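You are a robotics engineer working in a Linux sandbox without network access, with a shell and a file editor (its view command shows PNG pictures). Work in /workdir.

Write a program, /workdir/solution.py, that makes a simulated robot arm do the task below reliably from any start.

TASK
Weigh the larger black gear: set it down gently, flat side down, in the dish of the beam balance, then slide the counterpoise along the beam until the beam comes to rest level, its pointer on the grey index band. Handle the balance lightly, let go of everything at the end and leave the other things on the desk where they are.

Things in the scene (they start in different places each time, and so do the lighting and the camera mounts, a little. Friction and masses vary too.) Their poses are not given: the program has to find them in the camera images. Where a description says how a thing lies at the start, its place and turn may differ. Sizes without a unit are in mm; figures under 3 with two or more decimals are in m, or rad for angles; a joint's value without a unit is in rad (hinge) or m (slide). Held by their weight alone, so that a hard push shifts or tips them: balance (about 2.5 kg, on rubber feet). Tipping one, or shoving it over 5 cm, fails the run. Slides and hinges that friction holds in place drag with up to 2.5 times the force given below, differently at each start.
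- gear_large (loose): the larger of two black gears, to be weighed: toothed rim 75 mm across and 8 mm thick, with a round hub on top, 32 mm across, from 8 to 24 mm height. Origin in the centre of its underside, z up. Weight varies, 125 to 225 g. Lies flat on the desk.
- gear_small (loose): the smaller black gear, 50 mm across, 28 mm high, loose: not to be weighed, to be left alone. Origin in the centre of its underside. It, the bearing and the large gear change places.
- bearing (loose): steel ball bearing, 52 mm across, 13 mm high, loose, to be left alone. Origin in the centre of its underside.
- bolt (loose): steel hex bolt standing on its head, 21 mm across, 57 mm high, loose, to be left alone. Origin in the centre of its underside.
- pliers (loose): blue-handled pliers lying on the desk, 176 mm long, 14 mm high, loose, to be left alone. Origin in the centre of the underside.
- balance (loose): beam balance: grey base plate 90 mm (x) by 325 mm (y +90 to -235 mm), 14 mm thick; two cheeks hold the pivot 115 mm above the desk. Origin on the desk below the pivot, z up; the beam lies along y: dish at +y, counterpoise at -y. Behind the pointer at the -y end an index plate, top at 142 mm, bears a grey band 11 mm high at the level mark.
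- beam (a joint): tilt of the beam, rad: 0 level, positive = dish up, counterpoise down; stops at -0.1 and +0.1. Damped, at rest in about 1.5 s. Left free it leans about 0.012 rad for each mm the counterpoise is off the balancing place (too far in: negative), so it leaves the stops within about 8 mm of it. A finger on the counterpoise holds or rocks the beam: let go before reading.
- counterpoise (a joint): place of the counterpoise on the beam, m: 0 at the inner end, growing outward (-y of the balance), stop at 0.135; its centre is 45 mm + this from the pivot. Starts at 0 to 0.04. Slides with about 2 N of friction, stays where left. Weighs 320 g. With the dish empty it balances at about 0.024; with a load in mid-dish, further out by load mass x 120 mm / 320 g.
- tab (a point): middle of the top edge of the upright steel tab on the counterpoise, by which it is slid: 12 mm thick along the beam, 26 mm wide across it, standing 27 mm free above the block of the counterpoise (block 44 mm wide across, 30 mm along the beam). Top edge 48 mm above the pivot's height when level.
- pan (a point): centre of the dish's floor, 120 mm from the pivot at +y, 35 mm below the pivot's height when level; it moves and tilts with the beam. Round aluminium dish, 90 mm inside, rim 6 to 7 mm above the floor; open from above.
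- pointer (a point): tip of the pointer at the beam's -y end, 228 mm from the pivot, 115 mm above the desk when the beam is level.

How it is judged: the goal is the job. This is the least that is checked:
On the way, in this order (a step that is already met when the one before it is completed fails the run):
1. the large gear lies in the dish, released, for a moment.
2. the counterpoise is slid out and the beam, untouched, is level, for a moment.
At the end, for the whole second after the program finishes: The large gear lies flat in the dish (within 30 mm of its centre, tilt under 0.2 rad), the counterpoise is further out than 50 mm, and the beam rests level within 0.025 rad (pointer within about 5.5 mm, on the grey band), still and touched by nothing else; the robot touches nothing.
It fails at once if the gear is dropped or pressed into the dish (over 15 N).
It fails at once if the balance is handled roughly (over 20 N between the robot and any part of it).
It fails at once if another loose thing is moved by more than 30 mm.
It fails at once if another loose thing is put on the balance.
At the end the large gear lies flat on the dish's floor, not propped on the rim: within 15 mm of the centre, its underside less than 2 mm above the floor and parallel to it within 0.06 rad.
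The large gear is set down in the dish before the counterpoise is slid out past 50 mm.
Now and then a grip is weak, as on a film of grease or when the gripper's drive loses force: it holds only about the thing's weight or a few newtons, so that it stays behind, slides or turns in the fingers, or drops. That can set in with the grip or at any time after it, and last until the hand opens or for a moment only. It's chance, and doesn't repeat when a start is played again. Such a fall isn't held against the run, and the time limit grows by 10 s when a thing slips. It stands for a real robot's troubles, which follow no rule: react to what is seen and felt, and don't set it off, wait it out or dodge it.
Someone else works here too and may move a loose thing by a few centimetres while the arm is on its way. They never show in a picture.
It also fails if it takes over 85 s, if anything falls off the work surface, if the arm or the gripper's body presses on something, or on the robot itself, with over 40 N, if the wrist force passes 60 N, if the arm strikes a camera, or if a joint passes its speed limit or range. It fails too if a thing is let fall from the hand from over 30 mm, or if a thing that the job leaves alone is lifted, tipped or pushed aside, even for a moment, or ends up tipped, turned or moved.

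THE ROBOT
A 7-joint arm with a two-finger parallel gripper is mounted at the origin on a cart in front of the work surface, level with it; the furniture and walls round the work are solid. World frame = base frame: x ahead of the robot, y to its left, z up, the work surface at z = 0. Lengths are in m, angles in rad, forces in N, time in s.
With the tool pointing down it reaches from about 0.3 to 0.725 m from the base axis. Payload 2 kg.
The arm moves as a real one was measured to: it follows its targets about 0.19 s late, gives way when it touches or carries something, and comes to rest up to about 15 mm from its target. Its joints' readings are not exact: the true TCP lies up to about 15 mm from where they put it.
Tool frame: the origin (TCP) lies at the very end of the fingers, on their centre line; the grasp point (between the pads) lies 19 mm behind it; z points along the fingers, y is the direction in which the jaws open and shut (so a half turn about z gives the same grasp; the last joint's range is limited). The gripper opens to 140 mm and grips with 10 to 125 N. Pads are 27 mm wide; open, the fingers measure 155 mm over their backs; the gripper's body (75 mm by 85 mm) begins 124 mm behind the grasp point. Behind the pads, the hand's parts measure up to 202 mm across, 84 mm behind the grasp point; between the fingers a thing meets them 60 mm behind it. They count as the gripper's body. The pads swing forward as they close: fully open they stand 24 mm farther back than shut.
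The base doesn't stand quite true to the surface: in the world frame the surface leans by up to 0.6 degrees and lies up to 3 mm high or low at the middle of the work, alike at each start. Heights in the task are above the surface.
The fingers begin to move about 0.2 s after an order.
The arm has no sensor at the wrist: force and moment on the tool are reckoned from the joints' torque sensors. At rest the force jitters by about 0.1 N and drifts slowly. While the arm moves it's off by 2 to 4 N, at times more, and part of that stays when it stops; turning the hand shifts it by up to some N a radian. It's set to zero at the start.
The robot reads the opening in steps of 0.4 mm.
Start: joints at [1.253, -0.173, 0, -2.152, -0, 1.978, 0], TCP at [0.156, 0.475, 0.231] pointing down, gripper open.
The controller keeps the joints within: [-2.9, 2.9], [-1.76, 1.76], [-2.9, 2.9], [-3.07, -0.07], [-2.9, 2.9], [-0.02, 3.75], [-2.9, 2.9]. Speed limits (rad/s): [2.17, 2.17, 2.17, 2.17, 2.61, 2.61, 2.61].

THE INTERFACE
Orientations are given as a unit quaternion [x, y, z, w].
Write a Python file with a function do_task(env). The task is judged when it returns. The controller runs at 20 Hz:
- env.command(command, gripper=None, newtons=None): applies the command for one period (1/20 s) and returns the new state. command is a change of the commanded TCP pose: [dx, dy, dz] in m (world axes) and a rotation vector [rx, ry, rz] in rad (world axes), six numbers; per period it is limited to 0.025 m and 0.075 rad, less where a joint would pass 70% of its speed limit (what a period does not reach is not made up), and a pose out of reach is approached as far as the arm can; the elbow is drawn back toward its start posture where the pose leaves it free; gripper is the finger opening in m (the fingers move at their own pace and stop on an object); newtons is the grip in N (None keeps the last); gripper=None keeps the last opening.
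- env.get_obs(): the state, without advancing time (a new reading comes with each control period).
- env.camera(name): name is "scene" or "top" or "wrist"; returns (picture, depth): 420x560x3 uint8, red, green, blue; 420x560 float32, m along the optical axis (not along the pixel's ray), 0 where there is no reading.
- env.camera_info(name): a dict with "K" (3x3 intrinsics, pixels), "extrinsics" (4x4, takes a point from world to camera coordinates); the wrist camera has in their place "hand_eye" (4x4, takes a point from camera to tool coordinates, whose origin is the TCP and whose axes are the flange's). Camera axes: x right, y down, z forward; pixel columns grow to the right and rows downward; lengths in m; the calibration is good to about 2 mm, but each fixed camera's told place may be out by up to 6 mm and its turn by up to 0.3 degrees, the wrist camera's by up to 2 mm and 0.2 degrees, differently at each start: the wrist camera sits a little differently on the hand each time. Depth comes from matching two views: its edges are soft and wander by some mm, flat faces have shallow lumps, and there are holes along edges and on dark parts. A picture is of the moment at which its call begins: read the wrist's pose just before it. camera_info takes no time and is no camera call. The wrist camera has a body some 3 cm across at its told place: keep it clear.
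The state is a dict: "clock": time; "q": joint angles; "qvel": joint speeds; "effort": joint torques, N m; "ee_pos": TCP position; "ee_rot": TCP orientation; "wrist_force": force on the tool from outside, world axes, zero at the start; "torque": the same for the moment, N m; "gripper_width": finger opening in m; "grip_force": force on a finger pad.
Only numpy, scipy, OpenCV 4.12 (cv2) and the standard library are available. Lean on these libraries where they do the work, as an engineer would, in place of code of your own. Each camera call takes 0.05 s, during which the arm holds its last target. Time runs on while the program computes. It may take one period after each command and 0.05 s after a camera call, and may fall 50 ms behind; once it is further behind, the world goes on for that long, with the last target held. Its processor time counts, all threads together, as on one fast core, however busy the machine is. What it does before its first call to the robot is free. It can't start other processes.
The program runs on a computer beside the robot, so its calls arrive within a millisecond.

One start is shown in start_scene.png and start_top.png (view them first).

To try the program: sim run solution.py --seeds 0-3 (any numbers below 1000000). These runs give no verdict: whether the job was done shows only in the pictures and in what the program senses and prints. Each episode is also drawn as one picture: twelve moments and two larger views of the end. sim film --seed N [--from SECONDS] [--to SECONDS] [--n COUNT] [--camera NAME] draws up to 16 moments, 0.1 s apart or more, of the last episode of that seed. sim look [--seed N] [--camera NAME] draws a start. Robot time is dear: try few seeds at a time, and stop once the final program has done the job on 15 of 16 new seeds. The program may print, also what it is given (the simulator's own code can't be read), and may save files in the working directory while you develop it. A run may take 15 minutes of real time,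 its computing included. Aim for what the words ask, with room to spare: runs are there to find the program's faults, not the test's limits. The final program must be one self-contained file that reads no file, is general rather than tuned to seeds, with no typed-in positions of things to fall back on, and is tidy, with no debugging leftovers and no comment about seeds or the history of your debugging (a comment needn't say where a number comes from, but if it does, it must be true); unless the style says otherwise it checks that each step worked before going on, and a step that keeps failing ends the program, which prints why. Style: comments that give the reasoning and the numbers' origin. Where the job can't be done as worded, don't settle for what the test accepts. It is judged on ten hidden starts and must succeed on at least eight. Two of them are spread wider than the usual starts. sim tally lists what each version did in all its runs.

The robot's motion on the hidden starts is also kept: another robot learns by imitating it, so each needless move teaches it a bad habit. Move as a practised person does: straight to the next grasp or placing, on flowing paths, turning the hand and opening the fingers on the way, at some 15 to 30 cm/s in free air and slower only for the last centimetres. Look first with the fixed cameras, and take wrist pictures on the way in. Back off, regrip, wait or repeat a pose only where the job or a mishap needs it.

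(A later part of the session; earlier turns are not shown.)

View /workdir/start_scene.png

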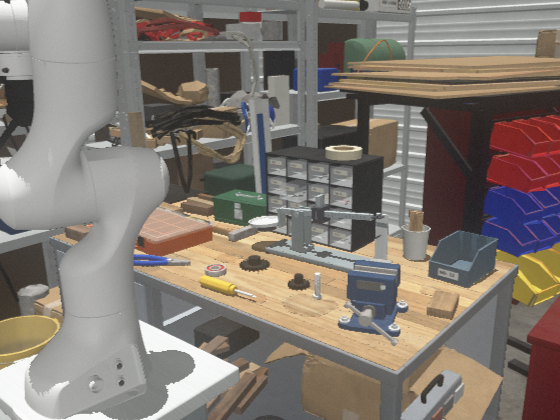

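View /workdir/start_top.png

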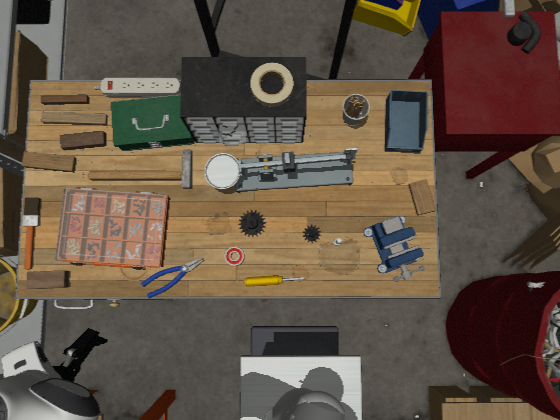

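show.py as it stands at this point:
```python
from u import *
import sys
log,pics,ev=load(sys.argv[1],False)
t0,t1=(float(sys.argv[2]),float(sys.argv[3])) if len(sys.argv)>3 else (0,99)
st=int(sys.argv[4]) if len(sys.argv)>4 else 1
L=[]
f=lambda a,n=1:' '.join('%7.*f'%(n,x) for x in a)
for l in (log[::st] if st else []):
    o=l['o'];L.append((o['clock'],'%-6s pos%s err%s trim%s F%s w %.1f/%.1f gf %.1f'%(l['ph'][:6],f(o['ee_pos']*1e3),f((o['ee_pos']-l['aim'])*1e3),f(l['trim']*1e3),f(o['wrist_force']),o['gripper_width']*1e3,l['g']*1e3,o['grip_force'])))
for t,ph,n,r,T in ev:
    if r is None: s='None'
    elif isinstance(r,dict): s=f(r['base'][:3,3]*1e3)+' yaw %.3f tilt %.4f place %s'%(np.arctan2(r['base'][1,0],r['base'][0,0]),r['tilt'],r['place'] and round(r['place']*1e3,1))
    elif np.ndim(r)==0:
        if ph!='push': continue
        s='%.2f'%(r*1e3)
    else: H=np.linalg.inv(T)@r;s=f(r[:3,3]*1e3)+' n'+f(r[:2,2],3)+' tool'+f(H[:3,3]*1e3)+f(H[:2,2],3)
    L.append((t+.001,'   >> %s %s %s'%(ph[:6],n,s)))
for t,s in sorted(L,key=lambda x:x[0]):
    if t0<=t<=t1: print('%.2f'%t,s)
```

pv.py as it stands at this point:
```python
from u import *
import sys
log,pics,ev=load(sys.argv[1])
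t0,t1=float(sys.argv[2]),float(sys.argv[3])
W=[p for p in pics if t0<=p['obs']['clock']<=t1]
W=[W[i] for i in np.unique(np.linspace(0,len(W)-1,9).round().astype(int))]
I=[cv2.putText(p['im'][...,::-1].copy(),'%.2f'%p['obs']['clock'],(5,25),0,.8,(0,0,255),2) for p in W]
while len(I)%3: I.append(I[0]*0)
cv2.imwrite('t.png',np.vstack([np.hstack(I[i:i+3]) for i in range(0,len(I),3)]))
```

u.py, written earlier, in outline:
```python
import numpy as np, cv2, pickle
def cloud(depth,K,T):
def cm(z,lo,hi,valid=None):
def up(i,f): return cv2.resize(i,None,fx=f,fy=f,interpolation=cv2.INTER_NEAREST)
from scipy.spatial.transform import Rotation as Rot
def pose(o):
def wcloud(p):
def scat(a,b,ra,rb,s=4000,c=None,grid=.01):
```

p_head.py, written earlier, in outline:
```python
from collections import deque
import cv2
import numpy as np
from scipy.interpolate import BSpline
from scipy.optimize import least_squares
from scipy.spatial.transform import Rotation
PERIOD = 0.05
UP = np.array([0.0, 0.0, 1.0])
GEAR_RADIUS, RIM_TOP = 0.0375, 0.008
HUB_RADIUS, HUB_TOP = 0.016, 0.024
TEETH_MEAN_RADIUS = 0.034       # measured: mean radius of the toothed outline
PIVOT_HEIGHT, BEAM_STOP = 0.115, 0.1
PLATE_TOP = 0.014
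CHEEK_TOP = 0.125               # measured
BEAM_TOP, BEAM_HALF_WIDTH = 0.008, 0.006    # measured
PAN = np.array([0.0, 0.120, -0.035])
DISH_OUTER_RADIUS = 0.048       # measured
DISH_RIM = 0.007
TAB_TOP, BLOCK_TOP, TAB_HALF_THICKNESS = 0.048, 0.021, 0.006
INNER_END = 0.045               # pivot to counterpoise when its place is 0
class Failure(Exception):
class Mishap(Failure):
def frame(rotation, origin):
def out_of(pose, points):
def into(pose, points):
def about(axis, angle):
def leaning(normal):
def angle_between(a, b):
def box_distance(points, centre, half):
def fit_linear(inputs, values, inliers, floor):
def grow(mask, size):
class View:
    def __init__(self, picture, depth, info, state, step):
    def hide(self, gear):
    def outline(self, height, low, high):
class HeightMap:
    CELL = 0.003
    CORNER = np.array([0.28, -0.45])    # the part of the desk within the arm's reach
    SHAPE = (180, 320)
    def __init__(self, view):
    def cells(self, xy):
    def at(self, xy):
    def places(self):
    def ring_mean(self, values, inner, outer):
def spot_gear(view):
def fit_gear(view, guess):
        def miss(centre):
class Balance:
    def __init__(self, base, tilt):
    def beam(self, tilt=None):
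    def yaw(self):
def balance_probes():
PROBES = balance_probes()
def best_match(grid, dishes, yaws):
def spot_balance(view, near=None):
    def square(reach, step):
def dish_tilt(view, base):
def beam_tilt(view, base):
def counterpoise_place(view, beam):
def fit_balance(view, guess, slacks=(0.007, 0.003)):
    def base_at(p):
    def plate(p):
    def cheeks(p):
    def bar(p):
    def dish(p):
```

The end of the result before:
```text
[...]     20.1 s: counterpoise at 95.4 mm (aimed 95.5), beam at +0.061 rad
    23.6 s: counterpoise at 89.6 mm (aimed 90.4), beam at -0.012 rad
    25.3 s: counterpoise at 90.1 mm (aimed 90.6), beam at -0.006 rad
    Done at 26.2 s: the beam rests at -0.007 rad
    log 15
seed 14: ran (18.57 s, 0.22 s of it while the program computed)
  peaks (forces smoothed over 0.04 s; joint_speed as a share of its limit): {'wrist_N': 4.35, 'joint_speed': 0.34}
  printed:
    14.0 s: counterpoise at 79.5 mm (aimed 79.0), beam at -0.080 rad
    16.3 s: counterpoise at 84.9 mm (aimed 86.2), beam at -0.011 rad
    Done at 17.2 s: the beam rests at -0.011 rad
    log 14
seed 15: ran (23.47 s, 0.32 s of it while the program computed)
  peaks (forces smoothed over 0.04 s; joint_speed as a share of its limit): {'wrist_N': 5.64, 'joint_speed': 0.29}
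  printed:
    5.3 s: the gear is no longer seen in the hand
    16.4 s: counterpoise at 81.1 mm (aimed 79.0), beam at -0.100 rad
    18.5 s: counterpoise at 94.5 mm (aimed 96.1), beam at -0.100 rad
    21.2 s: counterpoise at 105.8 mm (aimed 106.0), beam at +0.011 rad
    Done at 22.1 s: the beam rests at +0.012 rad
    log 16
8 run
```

```bash
cd /workdir; f(){ python3 show.py $@ | grep -v "counterpoise_pl" | cut -c1-140; echo; }; f 15 2.0 7.5 2; f 16 3.9 7 2; f 13 19 21.3 1
```

```bash
cd /workdir; python3 pv.py 16 4 6.5; cp t.png t2.png; python3 pv.py 15 3 7
```

View /workdir/t2.png

```text
2.03 pick_g pos  352.8   144.1   177.9 err  -28.2    41.8    12.6 trim    0.5     0.8    -6.6 F    1.1     2.0     1.1 w 58.1/58.0 gf 0.0
2.13 pick_g pos  365.5   122.7   171.7 err  -28.6    42.0    12.4 trim    1.1     0.8    -6.3 F    2.1     2.9     0.9 w 58.1/58.0 gf 0.0
2.18    >> pick_g fit_gear   428.6   -22.4     7.7 n -0.011   0.002 tool   -1.8   146.4   159.8  0.001  -0.006
2.28 pick_g pos  383.2    91.9   159.0 err  -22.1    50.4     7.3 trim   -1.8     4.4     0.9 F    2.6     1.5    -0.8 w 58.1/58.0 gf 0.0
2.38 pick_g pos  393.0    72.1   153.1 err  -20.8    56.4     8.2 trim    2.8    -3.3    -1.6 F    2.2     4.4     0.3 w 58.1/58.0 gf 0.0
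2.43    >> pick_g fit_gear   427.2   -23.6     7.4 n -0.010   0.004 tool   -0.8    87.5   144.0  0.000  -0.003
2.53 pick_g pos  407.0    30.4   146.8 err  -16.7    41.0    13.7 trim    2.5    -4.5    -3.2 F    3.4     2.1     1.3 w 58.1/58.0 gf 0.0
2.63 pick_g pos  414.2     6.0   141.5 err  -12.9    25.6    16.2 trim    1.6     0.3    -4.7 F    2.7     1.2     2.1 w 58.1/58.0 gf 0.0
2.68    >> pick_g fit_gear   426.4   -25.4     7.0 n -0.011   0.006 tool   -0.2    23.3   130.8  0.008  -0.006
2.78 pick_g pos  421.5   -16.5   128.7 err   -5.6     6.8    15.7 trim    1.4     3.6    -4.8 F    2.9     1.1     0.5 w 58.1/58.0 gf 0.0
2.88 pick_g pos  423.5   -21.6   120.3 err   -3.2     2.6    20.5 trim    2.5     7.1    -3.4 F    2.7     1.9     0.7 w 58.1/58.0 gf 0.0
2.93    >> pick_g fit_gear   425.5   -25.1     6.8 n -0.010   0.006 tool   -1.5     2.2   109.4  0.001   0.005
3.03 pick_g pos  427.8   -19.7   106.3 err    1.8     5.0    35.5 trim    0.9     4.4    -3.9 F    2.7     2.6     1.5 w 58.1/58.0 gf 0.0
3.13 pick_g pos  429.3   -19.1    93.4 err    3.6     5.7    40.9 trim   -1.3     1.9    -6.3 F    3.6     3.1     2.8 w 58.1/58.0 gf 0.0
3.18    >> pick_g fit_gear   425.3   -25.4     6.7 n -0.009   0.007 tool   -7.3     4.0    77.5  0.010  -0.002
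3.28 pick_g pos  427.0   -21.3    62.9 err    1.5     3.8    28.5 trim   -3.0     1.0    -6.8 F    2.7     1.9     0.8 w 58.1/58.0 gf 0.0
3.38 pick_g pos  422.6   -23.9    44.5 err   -2.7     1.3    17.0 trim    1.5     2.8    -3.2 F    3.2     1.4     0.2 w 58.1/58.0 gf 0.0
3.43    >> pick_g fit_gear   425.1   -24.5     6.7 n -0.010   0.006 tool    3.2     0.8    30.9 -0.002  -0.002
3.53 pick_g pos  421.6   -24.3    28.3 err   -3.6     0.6     6.6 trim    2.5     2.7    -2.1 F    3.0     2.0     1.6 w 58.1/58.0 gf 0.0
3.63 pick_g pos  421.8   -23.2    23.2 err   -3.2     1.4     3.6 trim    2.4     1.2    -2.1 F    3.4     2.0     0.9 w 58.1/58.0 gf 0.0
3.73 pick_g pos  422.3   -22.8    20.5 err   -2.7     1.8     1.8 trim    2.4     0.5    -2.4 F    3.1     2.0     1.2 w 58.1/58.0 gf 0.0
3.83 pick_g pos  422.6   -23.5    18.9 err   -2.5     1.1     0.3 trim    2.5     0.8    -2.6 F    3.0     2.0     0.7 w 58.1/58.0 gf 0.0
3.93 pick_g pos  422.6   -24.4    18.2 err   -2.4     0.2    -0.5 trim    2.8     1.5    -2.6 F    3.0     2.1     0.9 w 58.1/0.0 gf 0.0
4.03 pick_g pos  422.7   -24.6    18.1 err   -2.3     0.0    -0.6 trim    3.2     1.7    -2.6 F    2.8     2.1     0.9 w 58.1/0.0 gf 0.0
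4.13 pick_g pos  422.9   -24.1    18.2 err   -2.1     0.5    -0.5 trim    3.4     1.3    -2.5 F    2.6     2.0     0.5 w 35.6/0.0 gf 0.0
4.23 carry_ pos  423.9   -24.1    18.7 err   -1.2     0.5    -0.8 trim    1.6     1.5    -1.7 F    2.7     2.5     0.2 w 28.2/0.0 gf 29.3
4.23    >> carry_ fit_gear   425.7   -22.7     6.6 n -0.012   0.004 tool    2.1    -0.9    12.1 -0.007   0.001
4.38 carry_ pos  424.2   -24.0    18.8 err   -0.8     0.5   -10.3 trim   -3.0    -0.7     5.2 F    1.1     2.8     4.3 w 28.2/0.0 gf 29.1
4.48 carry_ pos  425.9   -23.5    22.2 err    0.8     1.0   -19.7 trim   -1.8    -1.8     6.2 F    1.7     2.2     3.0 w 27.5/0.0 gf 29.2
4.48    >> carry_ fit_gear   425.7   -23.0     6.6 n -0.009   0.005 tool   -0.1    -0.7    15.7  0.000   0.002
4.63 find_g pos  430.2   -24.5    36.7 err    2.1    -1.1     5.7 trim   -0.7    -2.3    10.7 F    2.0     2.8    -0.9 w 2.5/58.0 gf 0.0
4.73 find_g pos  432.6   -24.9    46.2 err    4.4    -1.4    15.2 trim   -0.7    -2.3    10.7 F    2.4     2.0     1.6 w 0.0/58.0 gf 0.0
4.83 find_g pos  433.1   -24.6    46.9 err    4.9    -1.1    15.9 trim   -0.7    -2.3    10.7 F    1.6     2.5    -0.5 w 9.9/58.0 gf 0.0
4.93 find_g pos  432.1   -24.3    45.5 err    4.0    -0.8    14.4 trim   -0.7    -2.3    10.7 F    2.0     2.8    -0.3 w 34.8/58.0 gf 0.0
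5.03 find_g pos  431.3   -24.2    44.2 err   -0.4    -0.0    -1.3 trim   -4.4    -1.7    -2.9 F    2.0     2.6     0.1 w 57.4/58.0 gf 0.0
5.13 find_g pos  430.9   -24.4    43.7 err   -0.7    -0.2    -7.1 trim   -3.8    -2.2    -2.0 F    2.3     2.6     0.1 w 58.1/58.0 gf 0.0
5.23 find_g pos  431.1   -24.7    43.9 err   -0.6    -0.6   -16.8 trim   -3.8    -1.9    -1.3 F    1.8     2.6    -0.0 w 58.1/58.0 gf 0.0
5.33 find_g pos  431.4   -24.9    45.8 err   -0.2    -0.7   -23.1 trim   -4.2    -1.5     1.5 F    1.5     2.6    -0.5 w 58.1/58.0 gf 0.0
5.43 find_g pos  431.5   -24.9    52.2 err   -0.2    -0.7   -21.8 trim   -3.9    -1.0     4.2 F    1.7     2.6    -0.8 w 58.1/58.0 gf 0.0
5.53 find_g pos  432.7   -24.7    62.0 err    1.1    -0.5   -15.2 trim   -4.8    -0.8     4.1 F    3.2     2.7     0.0 w 58.1/58.0 gf 0.0
5.63 find_g pos  434.2   -24.7    71.1 err    2.5    -0.5    -8.1 trim   -6.2    -0.2     2.0 F    2.8     2.4     1.0 w 58.1/58.0 gf 0.0
5.73 find_g pos  434.3   -24.9    76.5 err    2.6    -0.7    -3.5 trim   -6.8     0.8     0.7 F    3.1     2.7     0.5 w 58.1/58.0 gf 0.0
5.83 find_g pos  434.1   -25.2    78.6 err    2.4    -1.0    -1.4 trim   -6.8     0.8     0.7 F    2.9     2.7     0.4 w 58.1/58.0 gf 0.0
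5.93 find_g pos  434.0   -25.6    78.7 err    2.3    -1.4    -1.3 trim   -6.8     0.8     0.7 F    2.9     3.2     0.2 w 58.1/58.0 gf 0.0
5.93    >> find_g fit_gear   421.7   -10.0     6.6 n -0.010   0.007 tool   -7.4   -19.4    71.8 -0.003   0.003
6.08 find_g pos  433.9   -25.8    78.8 err   -0.1    -0.3     0.1 trim   -9.1     2.1     2.0 F    2.9     3.2    -0.0 w 58.1/58.0 gf 0.0
6.18 find_g pos  433.9   -26.0    78.9 err   -0.1    -0.4     0.2 trim   -9.1     2.1     2.0 F    2.9     3.5     0.1 w 58.1/58.0 gf 0.0
6.18    >> find_g fit_gear   421.9   -10.1     6.7 n -0.009   0.007 tool   -6.9   -19.8    71.9 -0.003   0.005
6.33 pick_g pos  433.9   -26.3    79.0 err    0.9    -1.6     2.4 trim   -7.1     4.1    -0.3 F    2.8     3.5     0.6 w 58.1/58.0 gf 0.0
6.43 pick_g pos  433.0   -25.9    78.4 err    2.6    -4.5     8.3 trim   -6.3     5.3    -4.8 F    3.5     3.6     1.7 w 58.1/58.0 gf 0.0
6.43    >> pick_g fit_gear   421.5    -9.9     6.6 n -0.010   0.007 tool   -6.3   -19.8    71.5 -0.006   0.005
6.58 pick_g pos  427.5   -21.5    72.4 err    3.5    -8.3    20.0 trim   -2.7     4.7    -6.4 F    3.1     2.4     1.7 w 58.1/58.0 gf 0.0
6.68 pick_g pos  425.0   -16.7    64.0 err    3.6    -6.7    22.5 trim   -2.6     4.1    -7.1 F    2.3     1.7     0.6 w 58.1/58.0 gf 0.0
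6.68    >> pick_g fit_gear   421.7    -9.7     6.7 n -0.010   0.007 tool   -1.5    -7.9    57.3 -0.003  -0.005
6.83 pick_g pos  420.2    -9.9    45.4 err   -1.3    -0.3    15.7 trim   -3.3     3.1    -5.6 F    1.4     1.9     0.1 w 58.1/58.0 gf 0.0
6.93 pick_g pos  417.9    -8.3    34.7 err   -3.6     1.4    10.1 trim   -2.0     3.0    -4.7 F    1.7     2.9     0.1 w 58.1/58.0 gf 0.0
7.03 pick_g pos  417.1    -8.4    27.0 err   -4.4     1.3     5.6 trim   -1.0     2.9    -3.7 F    2.8     1.8     1.0 w 58.1/58.0 gf 0.0
7.13 pick_g pos  417.5    -8.9    22.3 err   -4.1     0.8     2.9 trim   -0.8     3.0    -3.7 F    3.9     2.1     0.7 w 58.1/58.0 gf 0.0
7.23 pick_g pos  417.8    -9.2    19.4 err   -3.8     0.5     0.8 trim   -0.4     3.1    -3.7 F    3.7     1.9     0.4 w 58.1/58.0 gf 0.0
7.33 pick_g pos  418.0    -9.1    17.8 err   -3.6     0.6    -0.8 trim   -0.1     2.9    -3.7 F    3.3     1.7     1.0 w 58.1/58.0 gf 0.0
7.43 pick_g pos  418.0    -9.0    17.2 err   -3.6     0.7    -1.5 trim    0.4     2.7    -3.5 F    3.1     2.0     0.8 w 58.1/58.0 gf 0.0

3.98 pick_g pos  458.9    -2.7    19.1 err   -2.6     0.0    -0.1 trim    3.1     2.2    -3.0 F   -1.2    -0.9     1.6 w 58.1/0.0 gf 0.0
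4.08 pick_g pos  459.0    -2.6    18.8 err   -2.5     0.2    -0.4 trim    3.4     1.9    -2.7 F   -1.5    -0.7     1.3 w 58.1/0.0 gf 0.0
4.17 pick_g pos  459.1    -2.1    18.8 err   -2.4     0.7    -0.4 trim    3.7     1.3    -2.5 F   -1.6     0.3     2.2 w 35.6/0.0 gf 1.6
4.28 carry_ pos  460.1    -1.6    19.1 err   -1.4     1.2    -0.8 trim    1.9     0.2    -1.7 F   -2.5     0.2     3.6 w 28.2/0.0 gf 29.8
4.28    >> carry_ fit_gear   462.3    -4.1     7.1 n -0.014   0.007 tool    1.9     2.6    12.1 -0.004   0.003
4.42 carry_ pos  460.2    -1.5    19.1 err   -1.4     1.2   -10.6 trim   -3.2    -1.2     4.9 F   -3.3    -0.7     2.0 w 28.2/0.0 gf 29.6
4.53 carry_ pos  460.3    -1.6    20.1 err   -1.3     1.1   -22.3 trim   -0.8    -1.8     7.0 F   -2.1    -1.3    -2.3 w 28.2/0.0 gf 29.2
4.53    >> carry_ fit_gear   462.5    -4.6     8.0 n -0.015   0.007 tool    1.8     3.0    12.2 -0.005   0.003
4.67 carry_ pos  461.6    -2.4    29.8 err   -0.3     0.4   -39.9 trim    1.3    -1.9    11.0 F   -0.9    -1.6    -3.5 w 28.2/0.0 gf 29.2
4.78 carry_ pos  463.1    -2.8    44.6 err    1.2    -0.0   -40.3 trim   -0.2    -1.9    12.9 F    0.1    -1.0    -3.9 w 28.2/0.0 gf 29.2
4.78    >> carry_ fit_gear   465.3    -5.6    32.4 n -0.002   0.009 tool    2.0     2.8    12.2 -0.005   0.004
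4.92 carry_ pos  467.6    -1.8    76.3 err    5.1    -0.9   -22.7 trim   -3.7    -3.2     9.1 F    1.2    -0.8    -0.5 w 26.4/0.0 gf 29.2
5.03 carry_ pos  468.1    -1.1    93.0 err    3.9    -7.2   -13.1 trim   -5.5    -4.1     6.2 F    0.4    -1.6     0.4 w 26.4/0.0 gf 29.2
5.03    >> carry_ fit_gear None
5.03    >> carry_ spot_balance   619.3    55.1     9.2 yaw -0.030 tilt -0.0800 place None
5.03    >> carry_ fit_balance None
5.17 carry_ pos  465.7     3.0   105.8 err   -3.7   -25.1    -8.3 trim   -2.7    -2.4     2.8 F    1.5    -4.0     0.5 w 26.4/0.0 gf 29.2
5.28 carry_ pos  465.2    12.5   109.3 err   -9.1   -36.4    -7.7 trim    1.0    -2.1     1.0 F   -0.2    -4.2    -1.7 w 26.4/0.0 gf 29.2
5.28    >> carry_ fit_gear None
5.42 find_g pos  469.3    37.6   114.4 err    3.5    17.7     3.4 trim    2.7     3.7     2.6 F    0.2     1.2     0.1 w 26.4/58.0 gf 29.2
5.53 find_g pos  471.0    42.2   113.5 err    5.2    22.2     2.6 trim    2.7     3.7     2.6 F    0.5     0.3    -0.3 w 26.4/58.0 gf 29.2
5.62 find_g pos  470.8    36.1   111.8 err    5.0    16.2     0.9 trim    2.7     3.7     2.6 F   -0.0    -0.7     0.9 w 48.6/58.0 gf 0.0
5.72 find_g pos  471.2    30.6   111.8 err    5.4    10.6     0.8 trim    2.7     3.7     2.6 F   -0.2    -0.8     0.7 w 58.1/58.0 gf 0.0
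5.83 find_g pos  471.3    28.0   111.8 err    0.2    -2.6     0.0 trim   -2.7    -6.9     1.8 F   -1.0    -1.4     0.6 w 58.1/58.0 gf 0.0
5.92 find_g pos  471.4    27.4   111.8 err    0.2    -3.1     0.0 trim   -2.7    -6.9     1.8 F   -0.7    -1.6     0.8 w 58.1/58.0 gf 0.0
5.93    >> find_g fit_gear None
5.93    >> find_g spot_gear   471.9    33.0     8.2 n -0.015   0.008 tool    1.4   -10.9   103.2 -0.018   0.042
5.93    >> find_g fit_gear   472.8    33.5     7.4 n -0.015   0.008 tool    2.3   -11.3   103.9 -0.018   0.042
6.08 find_g pos  471.4    27.6   111.8 err   -0.0     0.2     0.0 trim   -2.9    -3.8     1.8 F   -0.9    -1.1     0.7 w 58.1/58.0 gf 0.0
6.17 find_g pos  471.4    27.7   111.8 err   -0.0     0.3     0.0 trim   -2.9    -3.8     1.8 F   -0.8    -1.0     1.0 w 58.1/58.0 gf 0.0
6.18    >> find_g fit_gear   472.4    33.3     7.5 n -0.015   0.008 tool    1.8   -10.9   103.9 -0.018   0.043
6.33 pick_g pos  471.4    27.6   111.8 err   -0.0    -0.3     2.8 trim    0.2    -3.2     1.2 F   -0.8    -1.1     1.1 w 58.1/58.0 gf 0.0
6.42 pick_g pos  471.4    27.4   111.9 err   -0.0    -1.2    10.5 trim   -1.4    -1.8    -0.8 F   -0.8    -0.8     0.9 w 58.1/58.0 gf 0.0
6.43    >> pick_g fit_gear   472.7    33.6     7.3 n -0.014   0.008 tool    2.1   -11.6   104.1 -0.018   0.044
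6.58 pick_g pos  471.3    27.0   108.6 err   -0.5    -3.6    28.3 trim   -2.7     3.7    -3.7 F   -0.3    -1.4     2.0 w 58.1/58.0 gf 0.0
6.67 pick_g pos  471.8    28.5    99.5 err   -0.2    -3.7    38.4 trim   -2.7     4.1    -5.8 F   -0.3    -1.5     2.9 w 58.1/58.0 gf 0.0
6.68    >> pick_g fit_gear   472.5    33.5     7.3 n -0.014   0.008 tool    0.3    -9.2    91.8 -0.005   0.038
6.83 pick_g pos  470.0    32.8    72.8 err   -2.1    -0.9    33.3 trim   -2.2     1.1    -4.2 F    0.1    -0.7     1.9 w 58.1/58.0 gf 0.0
6.92 pick_g pos  468.9    33.8    54.0 err   -3.3     0.1    23.0 trim   -0.5     1.2    -3.1 F    0.6    -1.1     1.6 w 58.1/58.0 gf 0.0
6.93    >> pick_g fit_gear   472.4    34.3     7.3 n -0.015   0.008 tool    3.0    -1.3    46.7 -0.002   0.014

19.08 read_b pos  678.5  -118.2   163.7 err    0.0     0.0    -0.0 trim   -4.6    -2.5     2.4 F   -1.7    -1.4     0.8 w 58.1/58.0 gf 0.0
19.13 read_b pos  678.5  -118.2   163.7 err    0.0     0.0     0.8 trim   -4.3    -2.6     2.2 F   -1.7    -1.4     0.6 w 58.1/58.0 gf 0.0
19.18 read_b pos  678.5  -118.2   163.7 err    0.0     0.1     2.6 trim   -3.6    -2.8     1.5 F   -1.5    -1.6     0.8 w 58.1/58.0 gf 0.0
19.23 read_b pos  678.5  -118.2   163.7 err    0.0     0.1     4.4 trim   -2.9    -2.9     0.9 F   -1.5    -1.4     0.6 w 58.1/58.0 gf 0.0
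19.28 read_b pos  678.5  -118.2   163.7 err   -0.1     0.1     5.8 trim   -3.0    -2.8     0.2 F   -1.4    -1.4     1.0 w 58.1/58.0 gf 0.0
19.33 read_b pos  678.2  -118.2   163.3 err   -0.3     0.2     6.5 trim   -4.1    -2.6    -0.7 F   -1.3    -1.5     0.9 w 58.1/58.0 gf 0.0
19.38 read_b pos  678.2  -118.2   162.3 err   -0.3     0.2     6.4 trim   -4.2    -2.6    -1.2 F   -1.2    -1.5     0.7 w 58.1/58.0 gf 0.0
19.43 read_b pos  678.1  -118.2   160.8 err   -0.5     0.2     5.6 trim   -4.3    -2.6    -1.3 F   -1.3    -1.5     0.5 w 58.1/58.0 gf 0.0
19.48 read_b pos  677.6  -118.2   158.9 err   -0.9     0.2     3.8 trim   -4.2    -2.6    -1.1 F   -1.4    -2.2     1.0 w 58.1/58.0 gf 0.0
19.53 push   pos  677.0  -118.1   157.0 err   -1.3    -0.2     1.9 trim   -2.6    -6.4    -0.3 F   -1.1    -2.0     0.3 w 58.1/24.0 gf 0.0
19.53    >> push fit_balance   623.9    27.1     7.5 yaw 0.365 tilt 0.0223 place 108.1
19.63 push   pos  675.8  -118.4   154.7 err   -1.9    -2.2    -0.3 trim   -3.5    -6.0     1.4 F   -1.6    -1.3     0.2 w 58.1/24.0 gf 0.0
19.63    >> push fit_balance   624.0    27.1     7.5 yaw 0.365 tilt 0.0234 place 107.7
19.73 push   pos  675.6  -119.5   154.7 err   -1.1    -6.2    -0.3 trim   -5.0    -4.9     3.9 F   -1.6    -1.7     0.4 w 48.2/24.0 gf 0.0
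19.73    >> push fit_balance   623.7    27.2     7.5 yaw 0.365 tilt 0.0252 place 107.5
19.83 push   pos  675.6  -119.6   155.0 err   -0.0    -8.9    -0.0 trim   -6.2    -2.9     4.3 F   -1.5    -2.1    -0.0 w 25.0/24.0 gf 0.0
19.83    >> push fit_balance   623.8    27.2     7.5 yaw 0.366 tilt 0.0264 place 108.3
19.93 push   pos  675.5  -117.3   156.0 err    0.6    -8.6     1.1 trim   -6.3    -1.6     4.2 F   -1.4    -2.4    -0.8 w 23.9/24.0 gf 0.0
19.93    >> push fit_balance   623.9    27.2     7.5 yaw 0.365 tilt 0.0270 place 108.2
20.03 push   pos  674.4  -113.5   157.1 err   -0.0    -6.1     2.1 trim   -6.5    -1.8     3.1 F   -1.9    -1.6    -1.1 w 23.9/24.0 gf 0.0
20.03    >> push fit_balance   624.0    26.9     7.6 yaw 0.365 tilt 0.0282 place 108.1
20.13 push   pos  673.4  -110.3   157.7 err   -0.5    -4.4     2.8 trim   -5.8    -2.9     2.2 F   -1.3    -3.7    -0.9 w 23.9/24.0 gf 1.2
20.13    >> push fit_balance   624.0    27.3     7.6 yaw 0.364 tilt 0.0276 place 107.6
20.23 read_b pos  673.4  -110.3   158.0 err    0.0     0.0     0.1 trim   -6.4    -4.0     3.4 F   -1.2    -2.6    -0.9 w 23.9/58.0 gf 0.5
20.28 read_b pos  673.4  -110.4   158.0 err    0.0    -0.1     0.0 trim   -6.4    -4.0     3.3 F   -0.9    -2.2    -1.4 w 23.9/58.0 gf 0.4
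20.33 read_b pos  673.3  -110.5   158.2 err   -0.1    -0.1     0.2 trim   -6.4    -3.9     3.4 F   -1.4    -1.7    -1.7 w 23.9/58.0 gf 0.0
20.38 read_b pos  673.3  -110.5   158.6 err   -0.1    -0.2     0.6 trim   -6.3    -3.9     3.1 F   -1.8    -1.7    -1.3 w 23.9/58.0 gf 0.0
20.43 read_b pos  673.2  -110.6   159.0 err   -0.2    -0.3     1.0 trim   -6.2    -3.8     2.8 F   -2.3    -1.7    -1.4 w 33.8/58.0 gf 0.0
20.48 read_b pos  673.1  -110.6   159.3 err   -0.3    -0.3     1.3 trim   -6.2    -3.8     2.4 F   -2.5    -2.0    -1.2 w 46.5/58.0 gf 0.0
20.48    >> read_b fit_balance   623.9    27.2     7.5 yaw 0.366 tilt 0.0199 place 108.2
20.58 read_b pos  672.8  -110.5   159.6 err   -0.6    -0.2     1.6 trim   -6.2    -3.8     2.4 F   -2.2    -2.0    -1.0 w 58.1/58.0 gf 0.0
20.58    >> read_b fit_balance   624.1    27.2     7.6 yaw 0.365 tilt 0.0188 place 108.6
20.68 read_b pos  672.5  -110.5   159.3 err   -0.3     0.0    -0.2 trim   -5.5    -3.6     0.8 F   -1.8    -1.7    -1.0 w 58.1/58.0 gf 0.0
20.68    >> read_b fit_balance   624.2    27.2     7.6 yaw 0.365 tilt 0.0197 place 108.4
20.78 read_b pos  672.3  -110.5   159.1 err   -0.2     0.0    -0.3 trim   -5.3    -3.6     1.1 F   -1.6    -2.0    -1.0 w 58.1/58.0 gf 0.0
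20.78    >> read_b fit_balance   624.0    27.3     7.6 yaw 0.366 tilt 0.0211 place 108.4
20.88 read_b pos  672.2  -110.5   158.9 err   -0.1     0.0    -0.1 trim   -5.0    -3.7     1.3 F   -1.6    -1.9    -0.7 w 58.1/58.0 gf 0.0
20.88    >> read_b fit_balance   623.9    27.3     7.6 yaw 0.367 tilt 0.0231 place 108.4
20.98 read_b pos  672.1  -110.5   158.9 err   -0.0    -0.0    -0.0 trim   -4.9    -3.7     1.5 F   -1.6    -1.9    -0.8 w 58.1/58.0 gf 0.0
20.98    >> read_b fit_balance   624.0    27.1     7.6 yaw 0.367 tilt 0.0248 place 108.1
21.08 read_b pos  672.1  -110.5   158.9 err   -0.0    -0.0    -0.0 trim   -4.9    -3.6     1.5 F   -1.7    -2.1    -0.9 w 58.1/58.0 gf 0.0
21.08    >> read_b fit_balance   623.9    27.3     7.6 yaw 0.367 tilt 0.0261 place 108.4
21.18 read_b pos  672.1  -110.5   158.9 err   -0.0    -0.0    -0.0 trim   -4.9    -3.6     1.5 F   -1.6    -2.0    -1.0 w 58.1/58.0 gf 0.0
21.18    >> read_b fit_balance   624.0    27.3     7.6 yaw 0.367 tilt 0.0271 place 108.3
21.28 read_b pos  672.1  -110.5   158.9 err   -0.0    -0.0     0.0 trim   -4.9    -3.6     1.5 F   -1.7    -1.8    -0.7 w 58.1/58.0 gf 0.0
```

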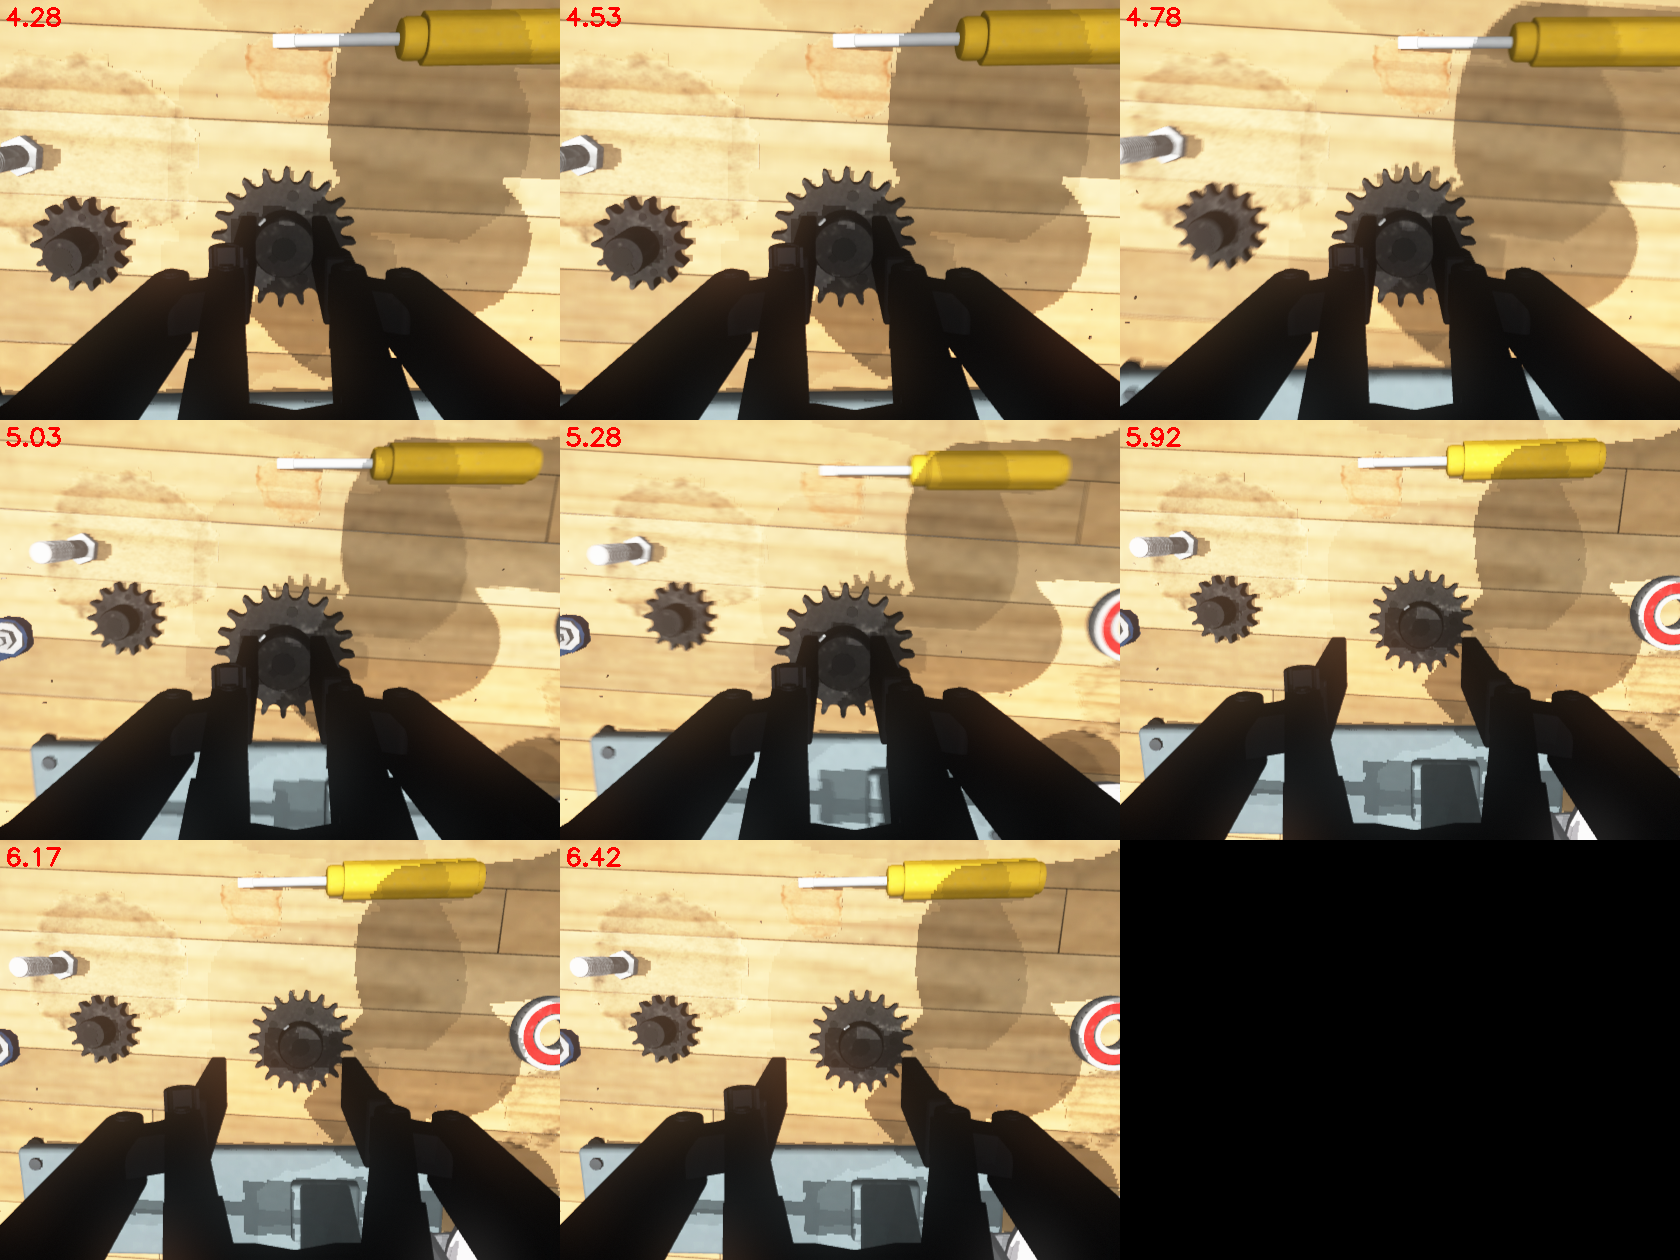

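```bash
cd /workdir; cat > a12.py <<'E'
from u import *
import p_head as S
rows=[]
for k in range(9,17):
    log,pics,ev=load(k);ref=None;acc=[];touched=False
    T=np.array([l['o']['clock'] for l in log]);gf=np.array([l['o']['grip_force'] for l in log])
    def meas(e):
        p=min(pics,key=lambda p:abs(p['obs']['clock']-e[0]));v=S.View(p['im'],p['d'],p['info'],p['obs'],(2,1));b=S.Balance(e[3]['base'],e[3]['tilt'])
        x,y,z=cv2.split(S.into(b.beam(),v.points));o=[]
        for x1 in (-.015,-.0175):
            yy=y[v.valid&(x>-.022)&(x<x1)&(np.abs(z-.021)<.004)&(y<-.025)&(y>-.2)];o+=list(-np.percentile(yy,[5,95]))
        yy=y[v.valid&(np.abs(x)<.01)&(np.abs(z-.048)<.003)&(y<-.025)&(y>-.2)];o+=list(-np.percentile(yy,[8,92]))
        return np.array(o)*1e3,p['obs']['gripper_width']
    E=[e for e in ev if e[2]=='fit_balance' and e[3]]
    for i,e in enumerate(E):
        if e[1]=='push' and E[i-1][1]=='read_beam':
            ref=np.mean([meas(x)[0] for x in E[i-4:i]],0);t0=e[0]
        if e[1]=='push' and ref is not None and gf[(T>=t0)&(T<=e[0]+.01)].max()<.05:
            m,w=meas(e)
            if w<.04: rows.append(m-ref)
rows=np.array(rows);print(len(rows),rows.mean(0),rows.std(0))
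E
python3 a12.py
```

```text
33 [ 0.1556  0.0502  0.1617  0.0443 -0.2383  0.0918] [0.3364 0.467  0.2636 0.5321 0.6642 0.3021]
```

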